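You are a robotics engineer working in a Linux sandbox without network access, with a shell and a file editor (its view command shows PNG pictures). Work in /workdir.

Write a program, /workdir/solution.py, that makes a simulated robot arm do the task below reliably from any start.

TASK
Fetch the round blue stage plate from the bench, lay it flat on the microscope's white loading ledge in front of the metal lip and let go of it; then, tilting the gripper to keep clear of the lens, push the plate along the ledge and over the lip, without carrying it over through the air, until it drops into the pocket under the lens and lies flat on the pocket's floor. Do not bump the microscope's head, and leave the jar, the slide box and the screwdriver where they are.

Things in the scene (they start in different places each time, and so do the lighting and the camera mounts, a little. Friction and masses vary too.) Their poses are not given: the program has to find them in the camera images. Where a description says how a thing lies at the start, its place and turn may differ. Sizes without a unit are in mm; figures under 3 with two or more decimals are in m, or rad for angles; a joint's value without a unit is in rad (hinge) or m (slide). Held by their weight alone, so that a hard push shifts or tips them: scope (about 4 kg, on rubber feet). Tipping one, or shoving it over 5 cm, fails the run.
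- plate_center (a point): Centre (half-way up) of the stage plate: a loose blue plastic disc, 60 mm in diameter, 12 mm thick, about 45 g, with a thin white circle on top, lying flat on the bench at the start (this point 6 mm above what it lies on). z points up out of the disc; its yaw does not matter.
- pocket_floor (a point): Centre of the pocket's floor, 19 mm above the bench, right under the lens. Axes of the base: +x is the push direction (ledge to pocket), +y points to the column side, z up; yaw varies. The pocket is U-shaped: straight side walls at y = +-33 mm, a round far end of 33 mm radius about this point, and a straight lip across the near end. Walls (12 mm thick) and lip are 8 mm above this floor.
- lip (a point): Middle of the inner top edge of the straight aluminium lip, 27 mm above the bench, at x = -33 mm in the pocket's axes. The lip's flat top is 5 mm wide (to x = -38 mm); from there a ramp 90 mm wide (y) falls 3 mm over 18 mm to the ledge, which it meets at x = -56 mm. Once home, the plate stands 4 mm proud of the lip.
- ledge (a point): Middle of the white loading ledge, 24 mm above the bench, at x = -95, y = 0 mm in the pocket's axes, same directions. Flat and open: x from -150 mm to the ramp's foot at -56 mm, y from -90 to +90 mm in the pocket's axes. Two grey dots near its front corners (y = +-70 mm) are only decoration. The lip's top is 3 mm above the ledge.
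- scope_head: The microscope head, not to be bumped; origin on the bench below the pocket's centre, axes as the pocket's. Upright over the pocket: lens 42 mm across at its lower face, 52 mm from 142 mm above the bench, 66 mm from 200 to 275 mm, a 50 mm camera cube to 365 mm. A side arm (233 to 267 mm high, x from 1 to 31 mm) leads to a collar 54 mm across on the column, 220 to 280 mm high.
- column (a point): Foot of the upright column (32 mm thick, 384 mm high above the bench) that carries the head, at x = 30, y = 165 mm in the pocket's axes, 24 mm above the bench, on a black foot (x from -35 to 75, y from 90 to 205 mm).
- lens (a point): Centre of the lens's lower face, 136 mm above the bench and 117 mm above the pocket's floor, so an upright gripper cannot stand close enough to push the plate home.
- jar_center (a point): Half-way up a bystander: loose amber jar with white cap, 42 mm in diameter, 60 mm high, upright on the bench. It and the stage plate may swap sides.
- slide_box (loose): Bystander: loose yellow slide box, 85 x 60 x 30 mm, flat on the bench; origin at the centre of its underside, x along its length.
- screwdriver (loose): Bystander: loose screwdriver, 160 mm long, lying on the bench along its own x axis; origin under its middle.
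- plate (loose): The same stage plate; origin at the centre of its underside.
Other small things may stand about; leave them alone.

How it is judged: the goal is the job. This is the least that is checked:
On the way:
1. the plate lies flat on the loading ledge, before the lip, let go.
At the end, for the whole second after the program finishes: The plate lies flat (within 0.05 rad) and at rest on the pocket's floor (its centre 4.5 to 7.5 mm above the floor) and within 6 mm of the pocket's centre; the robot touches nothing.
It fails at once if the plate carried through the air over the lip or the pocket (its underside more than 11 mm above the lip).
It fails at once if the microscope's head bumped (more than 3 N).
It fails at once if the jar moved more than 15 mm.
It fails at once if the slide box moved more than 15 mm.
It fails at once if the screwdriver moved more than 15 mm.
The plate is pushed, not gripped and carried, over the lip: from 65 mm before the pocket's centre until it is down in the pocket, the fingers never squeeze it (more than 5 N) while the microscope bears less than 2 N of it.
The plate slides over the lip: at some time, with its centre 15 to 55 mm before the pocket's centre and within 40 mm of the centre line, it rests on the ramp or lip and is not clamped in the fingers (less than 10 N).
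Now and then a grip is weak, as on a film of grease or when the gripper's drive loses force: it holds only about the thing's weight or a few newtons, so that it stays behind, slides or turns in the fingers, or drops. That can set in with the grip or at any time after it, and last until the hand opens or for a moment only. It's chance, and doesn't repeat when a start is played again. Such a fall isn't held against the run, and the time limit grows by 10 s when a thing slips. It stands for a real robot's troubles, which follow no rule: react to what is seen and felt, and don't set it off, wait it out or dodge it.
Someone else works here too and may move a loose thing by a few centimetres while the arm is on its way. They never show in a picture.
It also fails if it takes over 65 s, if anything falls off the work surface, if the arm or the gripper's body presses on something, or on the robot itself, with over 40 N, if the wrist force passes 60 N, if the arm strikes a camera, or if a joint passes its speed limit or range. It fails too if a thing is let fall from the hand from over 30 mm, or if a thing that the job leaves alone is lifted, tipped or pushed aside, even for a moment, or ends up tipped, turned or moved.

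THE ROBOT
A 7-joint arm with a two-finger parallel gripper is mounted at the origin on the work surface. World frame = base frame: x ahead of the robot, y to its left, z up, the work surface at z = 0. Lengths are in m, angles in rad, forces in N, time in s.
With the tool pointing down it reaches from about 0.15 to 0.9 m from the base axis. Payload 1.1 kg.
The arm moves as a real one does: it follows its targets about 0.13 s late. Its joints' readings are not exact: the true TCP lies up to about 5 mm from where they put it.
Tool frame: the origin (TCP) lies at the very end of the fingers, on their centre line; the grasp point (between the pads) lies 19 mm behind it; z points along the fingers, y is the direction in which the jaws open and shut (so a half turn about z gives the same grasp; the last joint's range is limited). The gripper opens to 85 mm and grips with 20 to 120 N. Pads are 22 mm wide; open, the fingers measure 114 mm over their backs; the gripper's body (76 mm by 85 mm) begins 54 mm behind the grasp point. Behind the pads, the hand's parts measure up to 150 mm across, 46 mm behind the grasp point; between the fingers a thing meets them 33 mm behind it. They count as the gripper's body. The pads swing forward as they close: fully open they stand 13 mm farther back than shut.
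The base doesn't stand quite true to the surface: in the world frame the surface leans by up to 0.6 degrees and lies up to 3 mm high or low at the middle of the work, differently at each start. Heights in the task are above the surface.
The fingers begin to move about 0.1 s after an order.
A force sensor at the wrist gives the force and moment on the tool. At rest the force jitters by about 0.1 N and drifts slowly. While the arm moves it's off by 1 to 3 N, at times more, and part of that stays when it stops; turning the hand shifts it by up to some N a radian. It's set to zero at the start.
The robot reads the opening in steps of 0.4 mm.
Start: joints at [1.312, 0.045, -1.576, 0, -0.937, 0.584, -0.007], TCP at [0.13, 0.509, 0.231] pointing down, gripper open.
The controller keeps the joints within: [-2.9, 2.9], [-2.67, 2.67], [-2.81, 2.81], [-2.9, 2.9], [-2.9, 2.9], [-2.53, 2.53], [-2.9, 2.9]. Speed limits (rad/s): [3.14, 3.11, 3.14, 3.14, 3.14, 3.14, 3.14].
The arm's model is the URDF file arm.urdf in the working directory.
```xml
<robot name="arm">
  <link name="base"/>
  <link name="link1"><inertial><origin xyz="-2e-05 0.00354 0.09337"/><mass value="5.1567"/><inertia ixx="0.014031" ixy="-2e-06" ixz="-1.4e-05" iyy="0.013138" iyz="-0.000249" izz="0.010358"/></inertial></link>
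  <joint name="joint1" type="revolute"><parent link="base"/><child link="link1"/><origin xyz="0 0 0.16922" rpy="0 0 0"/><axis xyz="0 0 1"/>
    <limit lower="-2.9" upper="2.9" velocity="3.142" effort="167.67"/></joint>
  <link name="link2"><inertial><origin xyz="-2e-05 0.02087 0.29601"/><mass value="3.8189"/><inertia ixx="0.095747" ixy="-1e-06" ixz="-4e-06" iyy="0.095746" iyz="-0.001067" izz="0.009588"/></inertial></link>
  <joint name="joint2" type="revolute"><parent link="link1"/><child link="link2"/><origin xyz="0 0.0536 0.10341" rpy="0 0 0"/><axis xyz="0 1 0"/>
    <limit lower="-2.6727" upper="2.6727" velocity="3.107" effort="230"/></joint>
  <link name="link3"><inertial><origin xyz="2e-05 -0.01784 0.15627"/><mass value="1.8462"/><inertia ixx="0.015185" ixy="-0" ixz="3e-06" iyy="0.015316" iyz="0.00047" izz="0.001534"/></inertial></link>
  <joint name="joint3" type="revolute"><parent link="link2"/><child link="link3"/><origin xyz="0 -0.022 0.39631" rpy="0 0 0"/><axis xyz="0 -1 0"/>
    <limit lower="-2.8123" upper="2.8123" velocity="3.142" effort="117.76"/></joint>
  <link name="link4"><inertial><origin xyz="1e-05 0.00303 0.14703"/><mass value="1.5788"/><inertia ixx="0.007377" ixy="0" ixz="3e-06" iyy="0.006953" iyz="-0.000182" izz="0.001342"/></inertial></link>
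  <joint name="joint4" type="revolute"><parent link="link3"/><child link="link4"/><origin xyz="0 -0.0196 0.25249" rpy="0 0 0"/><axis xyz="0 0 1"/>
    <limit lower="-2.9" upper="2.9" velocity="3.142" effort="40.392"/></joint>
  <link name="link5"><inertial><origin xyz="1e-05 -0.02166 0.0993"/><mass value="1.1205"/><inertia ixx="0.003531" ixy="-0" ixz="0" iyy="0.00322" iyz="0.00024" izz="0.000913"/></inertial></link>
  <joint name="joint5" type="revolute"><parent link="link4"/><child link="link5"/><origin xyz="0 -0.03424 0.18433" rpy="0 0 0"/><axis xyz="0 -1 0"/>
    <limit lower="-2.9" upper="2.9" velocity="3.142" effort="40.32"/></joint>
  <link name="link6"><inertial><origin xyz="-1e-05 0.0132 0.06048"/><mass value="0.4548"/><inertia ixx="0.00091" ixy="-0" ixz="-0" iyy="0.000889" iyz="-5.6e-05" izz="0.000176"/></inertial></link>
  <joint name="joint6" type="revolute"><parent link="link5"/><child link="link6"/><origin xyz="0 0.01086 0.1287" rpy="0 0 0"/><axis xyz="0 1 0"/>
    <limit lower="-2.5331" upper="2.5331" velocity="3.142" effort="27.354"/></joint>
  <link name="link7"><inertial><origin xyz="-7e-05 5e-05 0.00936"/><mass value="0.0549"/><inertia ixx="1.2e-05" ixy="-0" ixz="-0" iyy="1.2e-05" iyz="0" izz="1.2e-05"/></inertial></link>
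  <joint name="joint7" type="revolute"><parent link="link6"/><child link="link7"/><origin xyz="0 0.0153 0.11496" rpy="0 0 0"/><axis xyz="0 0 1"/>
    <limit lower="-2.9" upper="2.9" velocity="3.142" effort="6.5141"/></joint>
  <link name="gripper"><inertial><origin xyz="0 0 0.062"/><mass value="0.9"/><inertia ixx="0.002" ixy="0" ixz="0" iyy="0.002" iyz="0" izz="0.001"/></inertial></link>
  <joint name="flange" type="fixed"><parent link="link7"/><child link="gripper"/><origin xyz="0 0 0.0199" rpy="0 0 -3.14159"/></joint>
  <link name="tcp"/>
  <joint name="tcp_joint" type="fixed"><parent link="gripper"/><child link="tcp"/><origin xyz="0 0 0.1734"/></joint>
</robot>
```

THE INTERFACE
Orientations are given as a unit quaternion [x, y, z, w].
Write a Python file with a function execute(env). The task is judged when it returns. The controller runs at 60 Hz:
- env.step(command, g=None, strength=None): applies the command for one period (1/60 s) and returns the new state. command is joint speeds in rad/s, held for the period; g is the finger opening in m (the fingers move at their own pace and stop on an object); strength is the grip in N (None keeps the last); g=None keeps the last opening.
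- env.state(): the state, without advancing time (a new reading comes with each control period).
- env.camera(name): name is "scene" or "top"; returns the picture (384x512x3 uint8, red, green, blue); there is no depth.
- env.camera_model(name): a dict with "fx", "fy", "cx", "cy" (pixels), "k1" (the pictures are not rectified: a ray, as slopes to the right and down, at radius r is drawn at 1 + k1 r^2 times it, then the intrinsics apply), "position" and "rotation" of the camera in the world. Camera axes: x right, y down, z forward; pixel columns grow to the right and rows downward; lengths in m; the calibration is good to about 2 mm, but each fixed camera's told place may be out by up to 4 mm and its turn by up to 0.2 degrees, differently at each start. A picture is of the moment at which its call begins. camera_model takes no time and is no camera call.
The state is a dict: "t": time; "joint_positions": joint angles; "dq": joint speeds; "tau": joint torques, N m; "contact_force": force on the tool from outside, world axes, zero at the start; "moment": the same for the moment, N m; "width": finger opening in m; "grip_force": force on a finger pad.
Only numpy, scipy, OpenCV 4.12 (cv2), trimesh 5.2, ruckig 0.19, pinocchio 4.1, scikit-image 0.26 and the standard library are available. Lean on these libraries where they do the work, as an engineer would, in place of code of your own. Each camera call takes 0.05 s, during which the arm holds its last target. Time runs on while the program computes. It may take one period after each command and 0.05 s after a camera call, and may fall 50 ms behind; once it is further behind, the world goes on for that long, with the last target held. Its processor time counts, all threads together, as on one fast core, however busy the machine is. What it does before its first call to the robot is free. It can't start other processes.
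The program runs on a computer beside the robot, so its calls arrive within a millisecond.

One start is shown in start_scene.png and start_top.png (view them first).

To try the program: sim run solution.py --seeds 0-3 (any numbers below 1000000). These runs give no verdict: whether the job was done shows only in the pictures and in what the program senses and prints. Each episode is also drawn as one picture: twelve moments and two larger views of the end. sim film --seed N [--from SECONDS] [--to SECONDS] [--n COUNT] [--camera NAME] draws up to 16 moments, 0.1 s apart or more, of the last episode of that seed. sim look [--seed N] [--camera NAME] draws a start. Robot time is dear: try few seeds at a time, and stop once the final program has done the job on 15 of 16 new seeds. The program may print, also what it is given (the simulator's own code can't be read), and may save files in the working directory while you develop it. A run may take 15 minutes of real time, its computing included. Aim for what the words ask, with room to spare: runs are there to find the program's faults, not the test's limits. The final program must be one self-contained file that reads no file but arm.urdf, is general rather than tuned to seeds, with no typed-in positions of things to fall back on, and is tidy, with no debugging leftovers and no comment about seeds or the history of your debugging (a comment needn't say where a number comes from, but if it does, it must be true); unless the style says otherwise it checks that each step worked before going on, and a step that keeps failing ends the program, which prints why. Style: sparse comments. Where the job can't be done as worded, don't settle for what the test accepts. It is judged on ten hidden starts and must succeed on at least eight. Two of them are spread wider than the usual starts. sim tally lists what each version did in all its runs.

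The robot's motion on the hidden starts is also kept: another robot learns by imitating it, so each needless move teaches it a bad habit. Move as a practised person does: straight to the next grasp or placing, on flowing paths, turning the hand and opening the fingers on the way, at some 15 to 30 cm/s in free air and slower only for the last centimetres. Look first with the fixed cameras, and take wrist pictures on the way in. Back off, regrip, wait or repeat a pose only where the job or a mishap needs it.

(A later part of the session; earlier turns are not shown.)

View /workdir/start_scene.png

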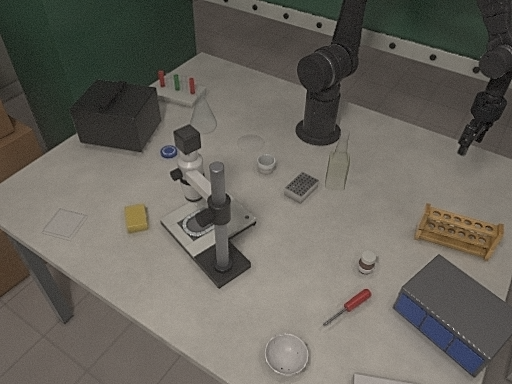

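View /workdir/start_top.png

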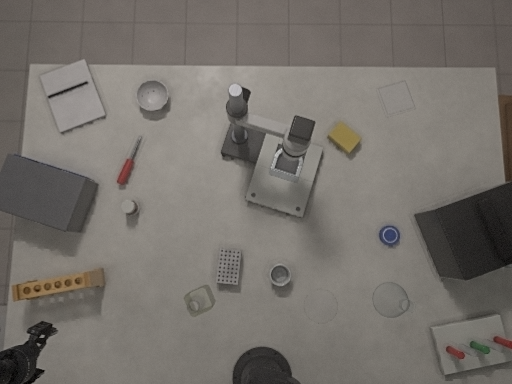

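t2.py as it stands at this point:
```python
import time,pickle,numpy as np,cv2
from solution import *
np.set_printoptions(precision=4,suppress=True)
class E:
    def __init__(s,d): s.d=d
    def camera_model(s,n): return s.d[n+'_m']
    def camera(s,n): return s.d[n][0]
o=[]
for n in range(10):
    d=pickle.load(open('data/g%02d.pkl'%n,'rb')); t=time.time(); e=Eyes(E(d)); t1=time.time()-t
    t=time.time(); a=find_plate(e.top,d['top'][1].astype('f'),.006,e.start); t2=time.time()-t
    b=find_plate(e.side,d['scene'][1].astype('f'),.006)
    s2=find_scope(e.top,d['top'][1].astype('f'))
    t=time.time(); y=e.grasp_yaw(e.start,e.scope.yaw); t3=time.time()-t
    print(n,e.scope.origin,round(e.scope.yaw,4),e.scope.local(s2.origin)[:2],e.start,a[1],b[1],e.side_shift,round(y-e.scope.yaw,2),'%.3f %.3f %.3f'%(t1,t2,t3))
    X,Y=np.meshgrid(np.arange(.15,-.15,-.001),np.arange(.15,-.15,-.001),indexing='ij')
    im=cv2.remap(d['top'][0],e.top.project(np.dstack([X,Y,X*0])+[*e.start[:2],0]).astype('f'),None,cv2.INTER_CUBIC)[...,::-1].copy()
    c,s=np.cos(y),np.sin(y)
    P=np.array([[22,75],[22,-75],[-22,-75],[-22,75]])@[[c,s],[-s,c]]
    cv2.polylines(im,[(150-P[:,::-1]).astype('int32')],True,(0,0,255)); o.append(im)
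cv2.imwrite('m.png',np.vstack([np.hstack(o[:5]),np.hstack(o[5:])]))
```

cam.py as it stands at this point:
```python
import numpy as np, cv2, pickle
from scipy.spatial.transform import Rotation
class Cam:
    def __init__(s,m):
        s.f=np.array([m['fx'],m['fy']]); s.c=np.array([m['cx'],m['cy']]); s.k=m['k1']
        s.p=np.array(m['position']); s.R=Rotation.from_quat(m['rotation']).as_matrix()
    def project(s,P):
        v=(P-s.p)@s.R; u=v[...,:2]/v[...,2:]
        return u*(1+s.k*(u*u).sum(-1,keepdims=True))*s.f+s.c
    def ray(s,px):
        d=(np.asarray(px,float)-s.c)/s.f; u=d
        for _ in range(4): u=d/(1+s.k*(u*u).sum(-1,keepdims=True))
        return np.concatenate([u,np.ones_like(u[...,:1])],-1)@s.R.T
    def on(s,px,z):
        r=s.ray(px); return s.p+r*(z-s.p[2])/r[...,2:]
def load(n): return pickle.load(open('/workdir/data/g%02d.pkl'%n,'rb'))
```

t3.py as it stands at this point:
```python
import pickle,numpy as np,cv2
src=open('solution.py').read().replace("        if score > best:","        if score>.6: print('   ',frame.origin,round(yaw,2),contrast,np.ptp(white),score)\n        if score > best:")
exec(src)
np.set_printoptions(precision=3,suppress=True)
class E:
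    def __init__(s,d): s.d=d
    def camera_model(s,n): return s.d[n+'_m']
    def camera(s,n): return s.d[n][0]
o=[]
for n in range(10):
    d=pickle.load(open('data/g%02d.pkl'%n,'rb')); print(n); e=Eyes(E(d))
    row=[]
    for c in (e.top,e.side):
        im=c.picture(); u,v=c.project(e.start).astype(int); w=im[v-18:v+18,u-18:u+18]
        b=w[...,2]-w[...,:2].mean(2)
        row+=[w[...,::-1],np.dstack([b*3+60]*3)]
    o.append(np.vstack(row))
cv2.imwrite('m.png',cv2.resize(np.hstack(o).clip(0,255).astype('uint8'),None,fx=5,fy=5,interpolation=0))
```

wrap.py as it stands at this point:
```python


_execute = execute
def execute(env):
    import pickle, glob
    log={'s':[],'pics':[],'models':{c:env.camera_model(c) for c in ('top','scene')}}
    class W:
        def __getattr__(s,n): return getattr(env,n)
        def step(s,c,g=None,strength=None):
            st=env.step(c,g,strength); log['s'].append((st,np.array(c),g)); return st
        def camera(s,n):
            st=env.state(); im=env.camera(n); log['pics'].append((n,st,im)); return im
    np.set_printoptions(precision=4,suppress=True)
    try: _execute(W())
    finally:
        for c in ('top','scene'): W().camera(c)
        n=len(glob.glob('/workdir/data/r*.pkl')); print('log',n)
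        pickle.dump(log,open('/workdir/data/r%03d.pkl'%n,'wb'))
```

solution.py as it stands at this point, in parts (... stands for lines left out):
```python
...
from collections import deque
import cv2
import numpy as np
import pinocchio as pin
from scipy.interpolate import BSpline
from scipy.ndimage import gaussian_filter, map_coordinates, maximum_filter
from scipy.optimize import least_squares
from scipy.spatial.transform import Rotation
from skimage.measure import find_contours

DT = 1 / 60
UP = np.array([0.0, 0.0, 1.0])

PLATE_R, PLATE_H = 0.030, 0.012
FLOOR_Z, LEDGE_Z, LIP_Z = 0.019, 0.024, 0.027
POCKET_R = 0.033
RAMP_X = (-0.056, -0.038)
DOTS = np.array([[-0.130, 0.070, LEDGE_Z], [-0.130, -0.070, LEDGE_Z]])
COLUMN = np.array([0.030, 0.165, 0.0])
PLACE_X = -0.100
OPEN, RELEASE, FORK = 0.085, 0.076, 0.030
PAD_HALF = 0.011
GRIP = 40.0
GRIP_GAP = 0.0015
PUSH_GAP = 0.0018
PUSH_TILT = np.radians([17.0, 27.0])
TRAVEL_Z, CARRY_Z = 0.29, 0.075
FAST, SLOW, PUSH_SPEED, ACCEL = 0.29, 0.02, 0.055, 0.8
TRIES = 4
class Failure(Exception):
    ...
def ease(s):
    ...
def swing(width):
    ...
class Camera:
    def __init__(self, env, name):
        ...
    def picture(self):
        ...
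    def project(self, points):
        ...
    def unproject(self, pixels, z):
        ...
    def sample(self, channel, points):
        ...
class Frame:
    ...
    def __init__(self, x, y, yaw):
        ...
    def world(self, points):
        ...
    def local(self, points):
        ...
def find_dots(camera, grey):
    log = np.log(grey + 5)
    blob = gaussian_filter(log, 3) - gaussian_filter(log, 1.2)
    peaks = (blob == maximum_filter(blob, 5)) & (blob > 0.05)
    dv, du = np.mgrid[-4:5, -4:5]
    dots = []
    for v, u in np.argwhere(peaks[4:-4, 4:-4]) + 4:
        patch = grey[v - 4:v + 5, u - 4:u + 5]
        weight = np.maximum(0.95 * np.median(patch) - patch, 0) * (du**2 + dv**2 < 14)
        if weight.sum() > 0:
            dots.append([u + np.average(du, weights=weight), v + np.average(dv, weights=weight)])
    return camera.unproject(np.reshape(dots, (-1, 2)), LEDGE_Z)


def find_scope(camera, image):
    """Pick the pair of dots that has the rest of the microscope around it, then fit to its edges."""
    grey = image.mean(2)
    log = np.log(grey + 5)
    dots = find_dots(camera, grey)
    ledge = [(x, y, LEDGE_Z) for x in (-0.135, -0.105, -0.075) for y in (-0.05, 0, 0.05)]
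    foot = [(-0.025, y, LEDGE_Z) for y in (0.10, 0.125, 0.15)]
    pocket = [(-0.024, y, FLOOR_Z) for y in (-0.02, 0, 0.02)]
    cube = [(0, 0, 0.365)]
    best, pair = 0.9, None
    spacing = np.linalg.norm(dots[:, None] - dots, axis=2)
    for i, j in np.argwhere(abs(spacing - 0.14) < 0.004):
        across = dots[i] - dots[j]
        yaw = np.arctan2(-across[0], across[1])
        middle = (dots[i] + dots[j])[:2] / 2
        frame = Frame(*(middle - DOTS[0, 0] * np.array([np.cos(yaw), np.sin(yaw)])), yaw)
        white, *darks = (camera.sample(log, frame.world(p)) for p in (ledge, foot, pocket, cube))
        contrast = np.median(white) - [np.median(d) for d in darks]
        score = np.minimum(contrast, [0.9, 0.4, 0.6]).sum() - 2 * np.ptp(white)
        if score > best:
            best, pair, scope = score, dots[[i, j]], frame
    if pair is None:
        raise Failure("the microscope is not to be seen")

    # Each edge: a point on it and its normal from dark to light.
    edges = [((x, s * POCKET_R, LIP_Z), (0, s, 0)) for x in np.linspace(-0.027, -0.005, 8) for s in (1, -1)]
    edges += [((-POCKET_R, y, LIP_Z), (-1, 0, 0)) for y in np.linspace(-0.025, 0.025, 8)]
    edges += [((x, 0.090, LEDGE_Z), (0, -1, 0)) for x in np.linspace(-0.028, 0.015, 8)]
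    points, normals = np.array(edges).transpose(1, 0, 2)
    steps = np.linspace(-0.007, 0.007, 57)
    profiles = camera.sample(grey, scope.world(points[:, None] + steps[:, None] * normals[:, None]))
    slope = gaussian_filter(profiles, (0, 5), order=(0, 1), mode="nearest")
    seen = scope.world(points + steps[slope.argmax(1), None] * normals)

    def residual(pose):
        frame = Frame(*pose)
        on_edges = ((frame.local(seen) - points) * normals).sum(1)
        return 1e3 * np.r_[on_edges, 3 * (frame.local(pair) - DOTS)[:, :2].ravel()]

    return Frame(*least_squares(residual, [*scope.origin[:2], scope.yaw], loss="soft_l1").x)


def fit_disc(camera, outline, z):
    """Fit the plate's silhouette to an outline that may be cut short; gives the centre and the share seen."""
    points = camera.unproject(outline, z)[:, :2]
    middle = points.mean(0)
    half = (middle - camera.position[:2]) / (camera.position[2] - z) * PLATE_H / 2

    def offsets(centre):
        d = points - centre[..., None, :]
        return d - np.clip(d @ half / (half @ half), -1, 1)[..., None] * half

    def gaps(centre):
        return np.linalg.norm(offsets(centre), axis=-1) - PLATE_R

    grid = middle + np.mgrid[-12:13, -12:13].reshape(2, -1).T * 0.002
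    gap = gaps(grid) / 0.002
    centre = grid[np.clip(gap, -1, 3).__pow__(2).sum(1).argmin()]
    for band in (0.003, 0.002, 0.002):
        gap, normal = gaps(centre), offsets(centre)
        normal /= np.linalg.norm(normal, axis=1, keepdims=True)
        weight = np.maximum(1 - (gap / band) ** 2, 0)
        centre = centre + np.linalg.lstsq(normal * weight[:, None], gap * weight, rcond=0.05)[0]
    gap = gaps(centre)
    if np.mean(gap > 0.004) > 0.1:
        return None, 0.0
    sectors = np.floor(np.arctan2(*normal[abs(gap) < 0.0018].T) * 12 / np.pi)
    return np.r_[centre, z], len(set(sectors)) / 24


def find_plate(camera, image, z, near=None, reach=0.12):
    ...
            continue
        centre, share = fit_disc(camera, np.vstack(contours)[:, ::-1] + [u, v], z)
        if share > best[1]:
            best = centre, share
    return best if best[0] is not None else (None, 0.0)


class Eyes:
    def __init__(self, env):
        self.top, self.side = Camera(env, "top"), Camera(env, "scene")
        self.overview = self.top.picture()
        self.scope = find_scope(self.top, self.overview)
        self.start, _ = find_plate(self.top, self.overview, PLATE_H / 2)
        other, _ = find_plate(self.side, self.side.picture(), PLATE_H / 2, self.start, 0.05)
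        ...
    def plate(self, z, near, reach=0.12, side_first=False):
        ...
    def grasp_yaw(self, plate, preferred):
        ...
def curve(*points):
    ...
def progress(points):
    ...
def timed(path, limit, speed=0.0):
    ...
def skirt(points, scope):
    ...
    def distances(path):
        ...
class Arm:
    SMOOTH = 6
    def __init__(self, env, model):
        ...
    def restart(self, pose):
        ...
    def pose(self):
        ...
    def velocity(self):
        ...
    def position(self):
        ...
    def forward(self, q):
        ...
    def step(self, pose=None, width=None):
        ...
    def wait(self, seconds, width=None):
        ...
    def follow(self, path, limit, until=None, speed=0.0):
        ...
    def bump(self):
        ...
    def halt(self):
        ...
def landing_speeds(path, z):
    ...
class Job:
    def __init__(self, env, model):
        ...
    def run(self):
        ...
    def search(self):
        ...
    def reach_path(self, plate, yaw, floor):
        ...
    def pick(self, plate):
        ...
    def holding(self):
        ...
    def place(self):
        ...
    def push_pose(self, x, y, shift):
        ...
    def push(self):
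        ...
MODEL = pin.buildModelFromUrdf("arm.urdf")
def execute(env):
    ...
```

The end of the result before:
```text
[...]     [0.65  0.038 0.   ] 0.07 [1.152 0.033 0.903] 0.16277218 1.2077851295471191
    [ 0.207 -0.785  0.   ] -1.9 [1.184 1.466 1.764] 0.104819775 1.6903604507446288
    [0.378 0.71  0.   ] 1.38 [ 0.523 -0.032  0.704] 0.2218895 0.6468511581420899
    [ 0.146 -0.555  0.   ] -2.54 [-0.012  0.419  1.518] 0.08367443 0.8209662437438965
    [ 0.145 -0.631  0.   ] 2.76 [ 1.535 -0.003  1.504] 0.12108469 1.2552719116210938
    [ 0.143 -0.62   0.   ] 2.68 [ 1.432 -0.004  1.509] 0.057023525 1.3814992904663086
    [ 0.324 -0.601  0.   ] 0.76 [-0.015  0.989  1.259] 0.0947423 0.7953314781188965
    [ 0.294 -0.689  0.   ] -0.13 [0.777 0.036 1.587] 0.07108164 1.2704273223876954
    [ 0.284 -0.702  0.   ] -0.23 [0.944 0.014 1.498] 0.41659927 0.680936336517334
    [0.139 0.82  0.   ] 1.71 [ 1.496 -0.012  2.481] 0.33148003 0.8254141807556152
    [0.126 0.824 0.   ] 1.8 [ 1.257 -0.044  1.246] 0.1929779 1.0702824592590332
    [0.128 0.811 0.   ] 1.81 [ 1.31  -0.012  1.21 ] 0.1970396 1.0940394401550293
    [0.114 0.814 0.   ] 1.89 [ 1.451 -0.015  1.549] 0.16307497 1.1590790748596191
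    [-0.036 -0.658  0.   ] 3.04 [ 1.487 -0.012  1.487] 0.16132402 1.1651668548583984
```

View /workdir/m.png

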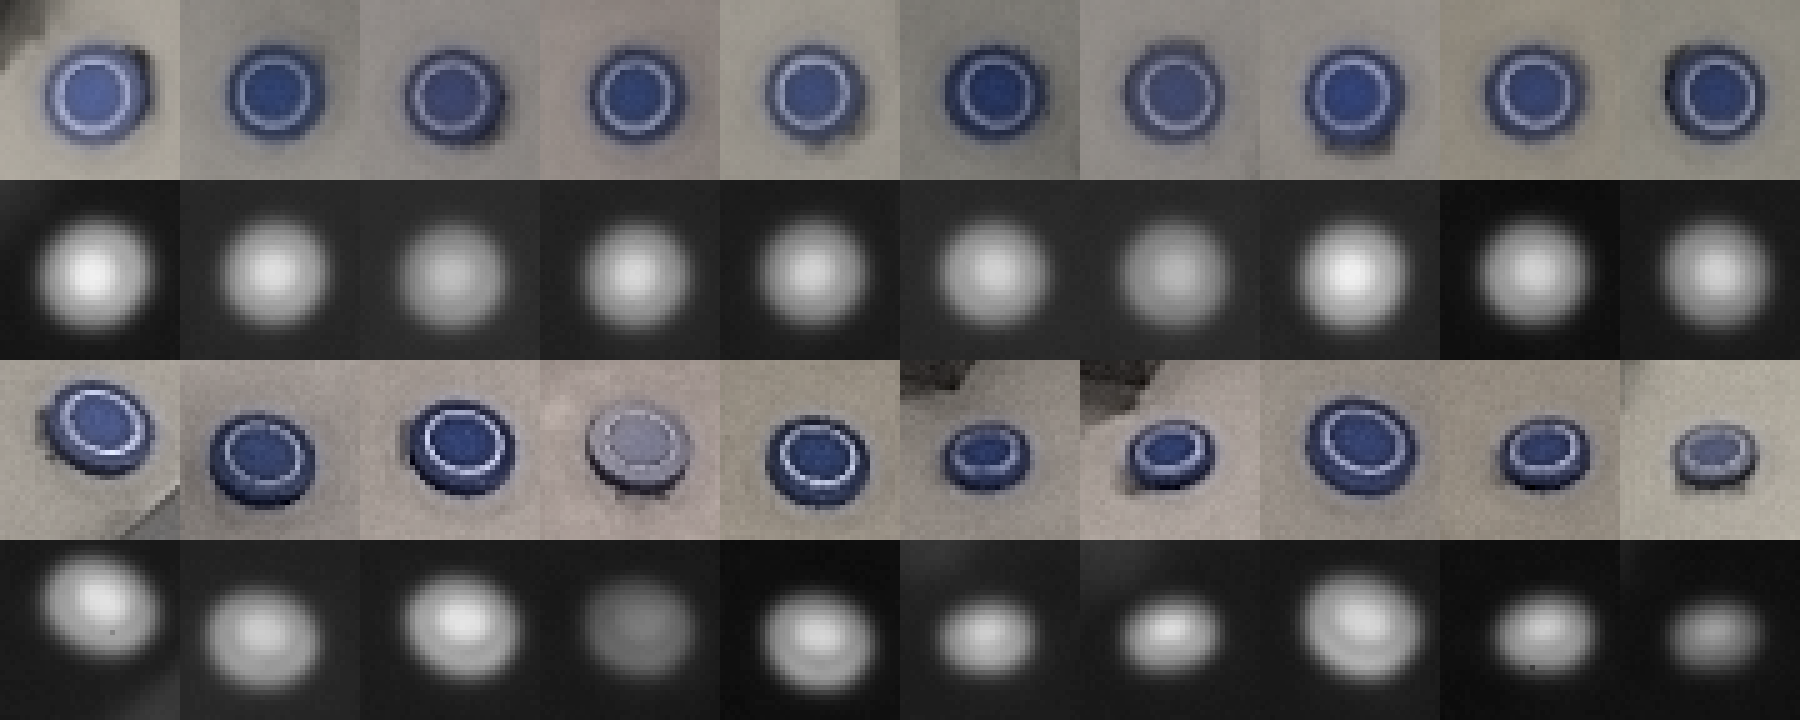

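```bash
cd /workdir; python - <<'E'
s=open('solution.py').read()
a=s.index("def find_scope"); b=s.index("    steps = np.linspace(-0.007")
s=s[:a]+'''def find_scope(camera, image):
    """Pick the pair of dots that has the pocket and the foot beside it, then fit to their edges."""
    grey = image.mean(2)
    log = np.log(grey + 5)
    dots = find_dots(camera, grey)

    # Four edges, each as points on it and its normal from dark to light.
    along = np.linspace(0, 1, 8)
    edges = [((-0.027 + 0.022 * s, side * POCKET_R, LIP_Z), (0, side, 0)) for side in (1, -1) for s in along]
    edges += [((-POCKET_R, -0.025 + 0.05 * s, LIP_Z), (-1, 0, 0)) for s in along]
    edges += [((-0.028 + 0.04 * s, 0.090, LEDGE_Z), (0, -1, 0)) for s in along]
    points, normals = np.array(edges).transpose(1, 0, 2)
    probes = np.array([points + 0.006 * normals, points - 0.006 * normals])
    expected = np.repeat([0.3, 0.3, 0.3, 0.7], len(along))

    best, pair = 0.6, None
    spacing = np.linalg.norm(dots[:, None] - dots, axis=2)
    for i, j in np.argwhere(abs(spacing - 0.14) < 0.004):
        across = dots[i] - dots[j]
        yaw = np.arctan2(-across[0], across[1])
        middle = (dots[i] + dots[j])[:2] / 2
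        frame = Frame(*(middle - DOTS[0, 0] * np.array([np.cos(yaw), np.sin(yaw)])), yaw)
        light, dark = camera.sample(log, frame.world(probes))
        score = np.clip((light - dark) / expected, -1, 1).mean()
        if score > best:
            best, pair, scope = score, dots[[i, j]], frame
    if pair is None:
        raise Failure("the microscope is not to be seen")

'''+s[b:]
s=s.replace('''        if weight.sum() > 0:
''','''        if patch[abs(np.hypot(du, dv) - 4) < 0.5].min() > 1.12 * patch[3:6, 3:6].mean() and weight.any():
''')
a=s.index("def fit_disc"); b=s.index("class Eyes")
s=s[:a]+'''def fit_ring(camera, log, guess):
    """Fit the plate's white circle, which may be partly hidden; gives the centre and the share seen."""
    angles = np.linspace(0, 2 * np.pi, 36, endpoint=False)
    spokes = np.c_[np.cos(angles), np.sin(angles), 0 * angles]
    probes = (RING_R + np.array([-0.0045, 0, 0.0045]))[:, None, None, None] * spokes + UP * PLATE_H / 2
    centre = guess
    for step, count in ((0.002, 12), (0.0004, 5)):
        grid = centre + step * np.mgrid[-count:count + 1, -count:count + 1, :1].reshape(3, -1).T
        inner, ring, outer = camera.sample(log, grid[:, None] + probes)
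        ridge = np.clip(ring - np.maximum(inner, outer), 0, 0.5)
        k = np.sqrt(ridge).sum(1).argmax()
        centre = grid[k]
    return centre, np.mean(ridge[k] > 0.08)


def find_plate(camera, image, z, near=None, reach=0.12):
    """Centre of the plate, taken to be at height z, and the share of its circle that is seen."""
    blue = image[..., 2] - image[..., :2].mean(2)
    blue = cv2.GaussianBlur(blue - np.median(blue[::8, ::8]), (0, 0), 1.0)
    log = np.log(image[..., :2].mean(2) + 5)
    count, _, stats, middles = cv2.connectedComponentsWithStats((blue > 12).astype(np.uint8))
    best = None, 0.0
    for (_, _, w, h, area), middle in zip(stats[1:], middles[1:]):
        guess = camera.unproject(middle, z)
        if area < 30 or max(w, h) > 40 or (near is not None and np.linalg.norm(guess - near) > reach):
            continue
        centre, share = fit_ring(camera, log, guess)
        if share > max(best[1], 0.3):
            best = centre, share
    return best


'''+s[b:]
s=s.replace("from skimage.measure import find_contours\n","").replace("PLATE_R, PLATE_H = 0.030, 0.012","PLATE_R, PLATE_H, RING_R = 0.030, 0.012, 0.020")
open('solution.py','w').write(s)
E
python t2.py; cat > t3.py <<'E'
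import pickle,numpy as np,cv2
src=open('solution.py').read().replace("        if score > best:","        if score>.3: print('   ',frame.origin,round(yaw,2),round(score,2))\n        if score > best:")
exec(src)
np.set_printoptions(precision=3,suppress=True,linewidth=150)
class E:
    def __init__(s,d): s.d=d
    def camera_model(s,n): return s.d[n+'_m']
    def camera(s,n): return s.d[n][0]
pr=[]
for n in range(10):
    d=pickle.load(open('data/g%02d.pkl'%n,'rb')); print(n); e=Eyes(E(d))
    a=np.linspace(0,6.28,60); r=np.arange(.016,.025,.0005)
    pr.append(e.top.sample(e.overview.mean(2),e.start+[0,0,.006]+r[:,None,None]*np.c_[np.cos(a),np.sin(a),0*a]).mean(1))
print(np.c_[r*1e3,np.mean(pr,0)].T)
for i in range(2,13):
    print('look',i); im=cv2.imread('pics/look_%d.png'%i)[...,::-1].astype('f'); find_scope(e.top,im); print(find_plate(e.top,im,.006))
E
python t3.py
```

```text
0 [ 0.6355 -0.1075  0.    ] -0.2891 [ 0. -0.] [0.4094 0.4779 0.006 ] 1.0 1.0 [0.0174 0.0032 0.    ] 1.05 0.073 0.016 0.005
1 [0.6545 0.0378 0.    ] 0.2735 [-0.      0.0001] [0.4841 0.2992 0.006 ] 1.0 1.0 [-0.0062  0.0058  0.    ] 0.0 0.071 0.015 0.004
2 [ 0.6465 -0.0855  0.    ] -0.2407 [ 0. -0.] [0.5245 0.3273 0.006 ] 1.0 1.0 [ 0.0063 -0.0029  0.    ] 0.7 0.065 0.013 0.004
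3 [ 0.638  -0.0668  0.    ] -0.255 [-0.      0.0001] [0.4496 0.3233 0.006 ] 1.0 0.4444444444444444 [0.0077 0.0002 0.    ] 0.0 0.061 0.016 0.004
4 [0.5266 0.0124 0.    ] 0.0512 [0.0001 0.0001] [0.4651 0.2796 0.006 ] 1.0 1.0 [-0.0023 -0.0019  0.    ] -0.7 0.069 0.017 0.005
5 [0.5474 0.0288 0.    ] -0.1291 [-0.  0.] [ 0.501  -0.3946  0.006 ] 1.0 0.9166666666666666 [-0.0056  0.0025  0.    ] 0.61 0.070 0.016 0.004
6 [ 0.565  -0.0303  0.    ] -0.0736 [-0. -0.] [ 0.5086 -0.4043  0.006 ] 1.0 0.9722222222222222 [-0.0029 -0.0009  0.    ] 1.05 0.069 0.017 0.005
7 [ 0.5392 -0.0397  0.    ] -0.1618 [ 0. -0.] [0.4381 0.4168 0.006 ] 1.0 1.0 [ 0.005 -0.002  0.   ] 0.7 0.068 0.015 0.004
8 [ 0.5784 -0.0486  0.    ] 0.1705 [0. 0.] [ 0.5291 -0.264   0.006 ] 1.0 1.0 [ 0.0045 -0.0038  0.    ] -0.96 0.092 0.015 0.005
9 [0.6685 0.0305 0.    ] 0.1705 [ 0. -0.] [ 0.4118 -0.3578  0.006 ] 1.0 0.7222222222222222 [-0.0026 -0.0009  0.    ] -0.61 0.065 0.014 0.004
0
    [ 0.636 -0.108  0.   ] -0.29 1.0
1
    [0.655 0.038 0.   ] 0.27 1.0
2
    [ 0.647 -0.086  0.   ] -0.25 1.0
3
    [ 0.638 -0.067  0.   ] -0.25 1.0
4
    [0.527 0.012 0.   ] 0.05 0.98
5
    [0.548 0.028 0.   ] -0.13 1.0
6
    [ 0.565 -0.031  0.   ] -0.07 1.0
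7
    [ 0.539 -0.04   0.   ] -0.16 1.0
8
    [ 0.579 -0.049  0.   ] 0.16 1.0
9
    [0.669 0.03  0.   ] 0.17 1.0
[[ 16.     16.5    17.     17.5    18.     18.5    19.     19.5    20.     20.5    21.     21.5    22.     22.5    23.     23.5    24.     24.5  ]
 [ 82.229  87.133  93.277 100.374 107.778 114.896 120.979 125.275 127.345 127.131 124.527 119.994 113.876 106.657  99.076  91.765  85.156  79.635]]
look 2
    [ 0.547 -0.023  0.   ] 0.05 0.98
(array([0.483, 0.241, 0.006]), np.float64(1.0))
look 3
    [ 0.634 -0.091  0.   ] -0.24 1.0
(array([0.44 , 0.288, 0.006]), np.float64(1.0))
look 4
    [0.555 0.02  0.   ] -0.09 1.0
(array([ 0.525, -0.409,  0.006]), np.float64(1.0))
look 5
    [ 0.56  -0.036  0.   ] -0.06 1.0
(array([ 0.509, -0.415,  0.006]), np.float64(1.0))
look 6
    [ 0.539 -0.073  0.   ] -0.16 1.0
(array([0.439, 0.381, 0.006]), np.float64(1.0))
look 7
    [0.669 0.03  0.   ] 0.17 1.0
(array([ 0.412, -0.358,  0.006]), np.float64(1.0))
look 8
    [ 0.574 -0.06   0.   ] 0.21 0.98
(array([ 0.535, -0.277,  0.006]), np.float64(1.0))
look 9
    [0.66  0.012 0.   ] -0.21 1.0
(array([0.408, 0.297, 0.006]), np.float64(1.0))
look 10
    [ 0.576 -0.128  0.   ] -0.25 1.0
(array([ 0.455, -0.375,  0.006]), np.float64(1.0))
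look 11
    [0.566 0.104 0.   ] -0.18 1.0
(array([0.483, 0.428, 0.006]), np.float64(1.0))
look 12
    [ 0.59  -0.051  0.   ] -0.11 1.0
(array([0.339, 0.353, 0.006]), np.float64(1.0))
```

```bash
cd /workdir; sed -i 's/0.030, 0.012, 0.020/0.030, 0.012, 0.0202/' solution.py; cat solution.py wrap.py > dev.py; sim run dev.py --seeds 3
cat > pl.py <<'E'
import sys,pickle,numpy as np,pinocchio as pin,cv2
M=pin.buildModelFromUrdf('arm.urdf'); D=M.createData(); F=M.getFrameId('tcp')
def fk(q): pin.framesForwardKinematics(M,D,np.array(q)); return D.oMf[F].translation.copy()
def load(n): return pickle.load(open('data/r%03d.pkl'%n,'rb'))
if __name__=='__main__':
    L=load(int(sys.argv[1])); t0,t1,k=float(sys.argv[2]),float(sys.argv[3]),int(sys.argv[4])
    np.set_printoptions(precision=1,suppress=True,linewidth=200)
    q=np.array(L['s'][0][0]['joint_positions']); pp=fk(q); pt=0
    for i,(s,c,g) in enumerate(L['s']):
        q=q+c/60; p=fk(s['joint_positions']); v=np.linalg.norm(p-pp)/(s['t']-pt); pp=p; pt=s['t']
        if t0<=s['t']<=t1 and i%k==0: print('%.2f'%s['t'],p*1e3,'err',(fk(q)-p)*1e3,'v%3d'%(v*1e3),'F',s['contact_force'],'w %.1f %s gf %.1f'%(s['width']*1e3,g and round(g*1e3),s['grip_force']))
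E
python pl.py 0 0 30 5
```

```text
seed 3: ran (5.3 s)
  peaks (forces smoothed over 0.04 s; joint_speed as a share of its limit): {'wrist_N': 40.29, 'joint_speed': 0.25}; upsets: ['plate was moved 25 mm at 1.2 s']
  printed:
    look [0.4654 0.2799 0.006 ] [0.4532 0.3016 0.006 ]
    touch 3.7667 [ 0.4533  0.3015 -0.0124  1.5354  0.    ] -0.012902627371138066 1.4835298641951802
    grip 3.9 0.08162 25.75667666271329
    Stopped: todo
    log 0
seed 3 drawn, picture: /workdir/pics/film_11_3.png
1 run
0.12 [130.1 508.2 230.6] err [ 0.1 -0.1 -0. ] v  0 F [-0.3 -0.  -0.1] w 85.3 85 gf 0.0
0.20 [130.2 508.2 230.6] err [ 1.9 -1.3  0. ] v  1 F [ 0.1 -0.2  0. ] w 85.3 85 gf 0.0
0.28 [130.8 508.  230.7] err [ 6.4 -4.5 -0.1] v 18 F [-0.7  0.4 -0.4] w 85.0 85 gf 0.0
0.37 [134.2 505.6 230.7] err [12.9 -9.1 -0.2] v 74 F [-1.1  0.8 -0.9] w 85.0 85 gf 0.0
0.45 [142.2 499.9 230.7] err [ 19.6 -13.4  -0.4] v147 F [-1.2  0.  -0.6] w 85.0 85 gf 0.0
0.53 [154.9 491.  230.7] err [ 25.6 -17.2  -0.7] v211 F [-1.3 -0.2  0.4] w 85.0 85 gf 0.0
0.62 [171.7 479.4 230.6] err [ 28.7 -19.2  -1.2] v263 F [-1.1  0.4  1.7] w 85.0 85 gf 0.0
0.70 [191.1 466.4 230.3] err [ 29.3 -19.7  -1.7] v285 F [0.3 1.2 0.3] w 85.0 85 gf 0.0
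0.78 [211.  452.8 229.6] err [ 29.3 -19.7  -2.2] v291 F [-1.1  0.2 -2.5] w 85.0 85 gf 0.0
0.87 [231.  439.2 228.7] err [ 29.2 -19.6  -2.8] v288 F [ 1.7  2.1 -1.2] w 85.0 85 gf 0.0
0.95 [250.9 425.7 227.5] err [ 29.1 -19.6  -3.3] v287 F [ 0.1  0.3 -0.6] w 85.0 85 gf 0.0
1.03 [270.8 412.1 225.9] err [ 29.1 -19.5  -3.9] v290 F [-0.9  1.6 -2. ] w 85.0 85 gf 0.0
1.12 [290.6 398.6 224.4] err [ 29.  -19.5  -5.1] v287 F [ 1.5  0.7 -2.2] w 85.0 85 gf 0.0
1.20 [310.5 385.3 223.7] err [ 28.9 -19.6  -7.6] v288 F [-0.1 -0.2 -0.5] w 85.0 85 gf 0.0
1.28 [330.  371.6 220.9] err [ 29.  -19.3  -8.8] v290 F [ 0.6 -0.  -0.3] w 85.0 85 gf 0.0
1.37 [348.7 357.2 215.9] err [ 29.8 -18.2  -8.7] v288 F [-1.1 -1.   2.9] w 85.0 85 gf 0.0
1.45 [367.4 343.2 210.3] err [ 30.5 -17.4  -9.2] v287 F [ 2.  -0.8  0.4] w 85.0 85 gf 0.0
1.53 [386.7 330.1 204.7] err [ 30.  -17.1 -11.4] v289 F [-0.6 -2.  -0.3] w 85.0 85 gf 0.0
1.62 [405.8 317.3 197.9] err [ 29.  -16.6 -14.7] v287 F [-0.5  0.   2. ] w 85.0 85 gf 0.0
1.70 [424.4 304.9 189. ] err [ 25.8 -14.7 -18.8] v288 F [1.1 0.1 2.5] w 85.0 85 gf 0.0
1.78 [441.  293.7 177.5] err [ 18.9 -10.1 -21.2] v268 F [ 0.9 -0.4 -0.2] w 85.0 85 gf 0.0
1.87 [454.5 286.  165.4] err [ 10.   -5.5 -23.7] v215 F [ 0.9 -1.5 -0.6] w 85.0 85 gf 0.0
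1.95 [463.6 282.4 152.3] err [  1.8  -2.5 -27.4] v191 F [ 1.6 -2.6  0.5] w 85.0 85 gf 0.0
2.03 [466.3 281.1 135.6] err [ -1.   -1.1 -32.4] v217 F [-1.7  0.3  1.2] w 85.0 85 gf 0.0
2.12 [466.5 281.  115.2] err [ -1.2  -1.1 -36. ] v263 F [-1.6 -0.4  1.6] w 85.0 85 gf 0.0
2.25 [464.6 279.8  78.5] err [  0.6   0.3 -21.2] v236 F [ 0.7  0.2 -1. ] w 85.0 85 gf 0.0
2.33 [464.3 279.6  63.5] err [ -0.3   2.8 -17.9] v166 F [ 0.9  0.8 -0.5] w 85.0 85 gf 0.0
2.42 [464.9 280.7  51.1] err [ -3.8   6.9 -10.9] v136 F [-0.2 -1.3  1.5] w 85.0 85 gf 0.0
2.50 [462.7 284.1  43. ] err [-4.5  8.7 -5.3] v 97 F [-0.3 -1.4 -1. ] w 85.0 85 gf 0.0
2.58 [460.2 289.8  39.3] err [-4.2  6.9 -8.8] v 85 F [ 0.1 -0.5 -1.3] w 85.0 85 gf 0.0
2.67 [458.8 295.6  35.1] err [ -4.2   3.5 -15.6] v 96 F [ 0.7  0.8 -1.6] w 85.0 85 gf 0.0
2.75 [457.2 299.3  26.3] err [ -3.2   0.9 -15.1] v128 F [0.6 0.2 0.2] w 85.0 85 gf 0.0
2.83 [455.  300.3  16.1] err [ -1.3   0.4 -10.3] v116 F [0.1 0.4 0. ] w 85.0 85 gf 0.0
2.92 [453.8 300.4   8.4] err [-0.1  0.5 -6.2] v 76 F [-0.5  0.1 -1.4] w 85.0 85 gf 0.0
3.00 [453.7 300.7   3.8] err [-0.2  0.3 -4.1] v 44 F [-0.5 -0.2 -0.7] w 85.0 85 gf 0.0
3.08 [454.1 301.1   1.3] err [-0.6  0.  -3.3] v 26 F [-1.1  0.  -0.7] w 85.0 85 gf 0.0
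3.17 [454.3 301.3  -0.5] err [-0.8 -0.2 -3.2] v 19 F [-0.2  0.  -0.3] w 85.0 85 gf 0.0
3.25 [454.4 301.6  -2. ] err [-0.9 -0.3 -3.3] v 18 F [ 0.2 -0.2 -0.4] w 85.0 85 gf 0.0
3.33 [454.3 301.7  -3.6] err [-0.9 -0.4 -3.4] v 18 F [ 0.1 -0.7 -0.1] w 85.0 85 gf 0.0
3.42 [454.2 301.7  -5.4] err [-0.9 -0.4 -3.3] v 20 F [-0.3  0.2 -0.1] w 85.0 85 gf 0.0
3.50 [454.1 301.7  -7.1] err [-0.8 -0.3 -3.2] v 20 F [-0.3 -0.3 -0.1] w 85.0 85 gf 0.0
3.58 [454.  301.8  -8.9] err [-0.7 -0.3 -3.1] v 21 F [-0.7  0.2 -0.2] w 85.0 85 gf 0.0
3.67 [454.  301.8 -10.6] err [-0.7 -0.4 -3.1] v 19 F [-0.2 -0.1  0. ] w 85.0 85 gf 0.0
3.75 [453.9 301.8 -12.3] err [-0.6 -0.3 -3. ] v 21 F [-0.5  0.2  1. ] w 85.0 85 gf 0.7
3.83 [454.1 301.9 -12.5] err [-0.8 -0.4  1.5] v  2 F [-5.  -3.7 24.9] w 85.0 45 gf 12.6
```

```bash
cd /workdir; python pl.py 0 3.65 30 1
```

View /workdir/pics/film_11_3.png

```text
3.65 [454.  301.8 -10.3] err [-0.7 -0.3 -3.1] v 20 F [ 0.1 -0.5 -0. ] w 85.0 85 gf 0.0
3.67 [454.  301.8 -10.6] err [-0.7 -0.4 -3.1] v 19 F [-0.2 -0.1  0. ] w 85.0 85 gf 0.0
3.68 [454.  301.8 -11. ] err [-0.7 -0.3 -3. ] v 22 F [ 0.2 -0.1  0.1] w 85.0 85 gf 0.0
3.70 [453.9 301.8 -11.3] err [-0.7 -0.3 -3. ] v 20 F [-0.  -0.  -0.3] w 85.0 85 gf 0.0
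3.72 [453.9 301.8 -11.6] err [-0.6 -0.3 -3. ] v 19 F [-0.1 -0.2  0.1] w 85.0 85 gf 0.0
3.73 [454.  301.9 -11.9] err [-0.7 -0.4 -3. ] v 19 F [-0.  -0.2  0.3] w 85.0 85 gf 0.0
3.75 [453.9 301.8 -12.3] err [-0.6 -0.3 -3. ] v 21 F [-0.5  0.2  1. ] w 85.0 85 gf 0.7
3.77 [454.1 301.9 -12.4] err [-0.8 -0.4 -3.2] v 11 F [-2.6 -2.4 14.2] w 85.0 85 gf 7.0
3.78 [454.1 301.9 -12.5] err [-0.8 -0.4  0.2] v  6 F [-3.9 -3.3 22.9] w 85.0 45 gf 11.7
3.80 [454.1 301.9 -12.5] err [-0.8 -0.4  0.4] v  3 F [-4.9 -3.6 24.4] w 85.0 45 gf 12.2
3.82 [454.1 301.9 -12.6] err [-0.8 -0.4  0.8] v  2 F [-4.8 -3.9 25.5] w 85.0 45 gf 12.8
3.83 [454.1 301.9 -12.5] err [-0.8 -0.4  1.5] v  2 F [-5.  -3.7 24.9] w 85.0 45 gf 12.6
3.85 [454.1 301.9 -12.5] err [-0.8 -0.4  2.4] v  1 F [-5.2 -3.9 25. ] w 85.0 45 gf 12.5
3.87 [454.1 301.9 -12.6] err [-0.8 -0.4  3.5] v  1 F [-5.3 -3.6 25.2] w 85.0 45 gf 12.7
3.88 [454.7 302.  -12.2] err [-1.4 -0.5  4.5] v 41 F [ 0.6 -8.2 42.7] w 83.8 45 gf 22.0
3.90 [455.6 302.1 -11.6] err [-2.3 -0.5  5.2] v 65 F [  2.9 -13.   50.6] w 81.6 45 gf 25.8
```

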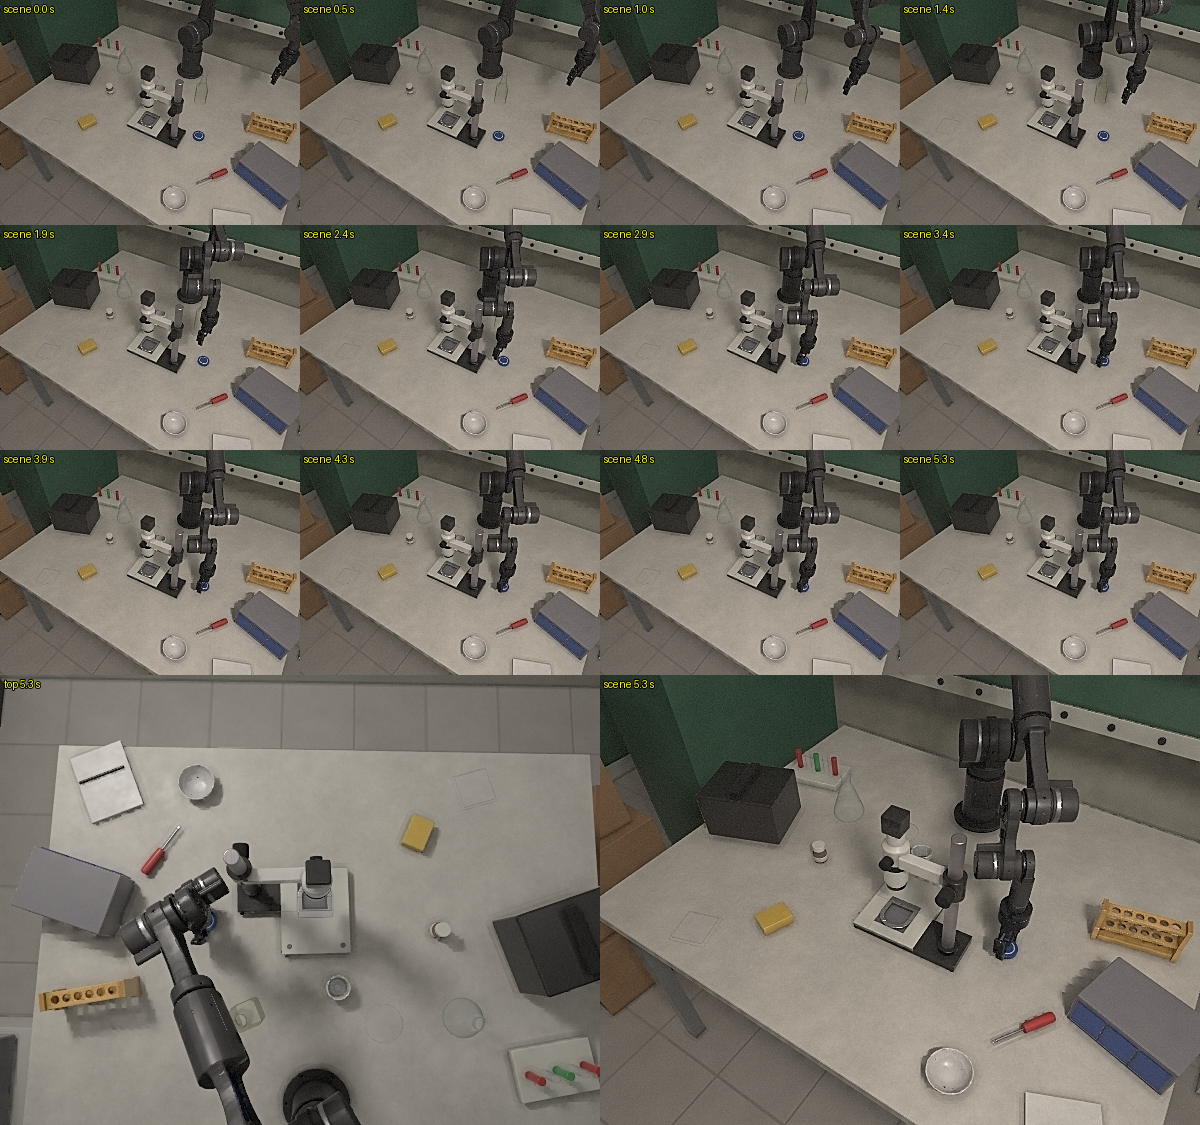

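```bash
cd /workdir; cat > t4.py <<'E'
from pl import *; from cam import Cam
L=load(0); o=[]
for name,st,im in L['pics'][-2:]:
    c=Cam(L['models'][name]); q=st['joint_positions']; pin.framesForwardKinematics(M,D,q)
    K=6; im=cv2.resize(((im/255.)**.6*255).astype('uint8')[...,::-1],None,fx=K,fy=K,interpolation=cv2.INTER_CUBIC)
    P=lambda p: tuple(((c.project(p)+.5)*K-.5).astype(int))
    for j,r in ((5,.04),(6,.035)):
        T=D.oMi[j]
        for y in np.arange(-.14,.141,.02):
            cv2.circle(im,P(T.act(np.array([0,y,0]))),6 if abs(y)<1e-6 else 3,(0,0,255),-1)
            for x in (-r,r): cv2.circle(im,P(T.act(np.array([0,y,0]))+np.cross(T.rotation[:,1],(c.p-T.translation)/np.linalg.norm(np.cross(T.rotation[:,1],c.p-T.translation)))*x),2,(0,255,255),-1)
    T=D.oMf[F]
    for z in np.arange(0,.3,.02):
        p=T.act(np.array([0,0,-z])); cv2.circle(im,P(p),3,(0,255,0),-1)
        n=np.cross(T.rotation[:,2],c.p-p); n/=np.linalg.norm(n)
        for x in(-.04,.04): cv2.circle(im,P(p+n*x),2,(255,255,0),-1)
    u,v=P(D.oMi[6].translation); o.append(im[v-450:v+650,u-450:u+400])
cv2.imwrite('m.png',np.hstack(o))
E
python t4.py
```

View /workdir/m.png

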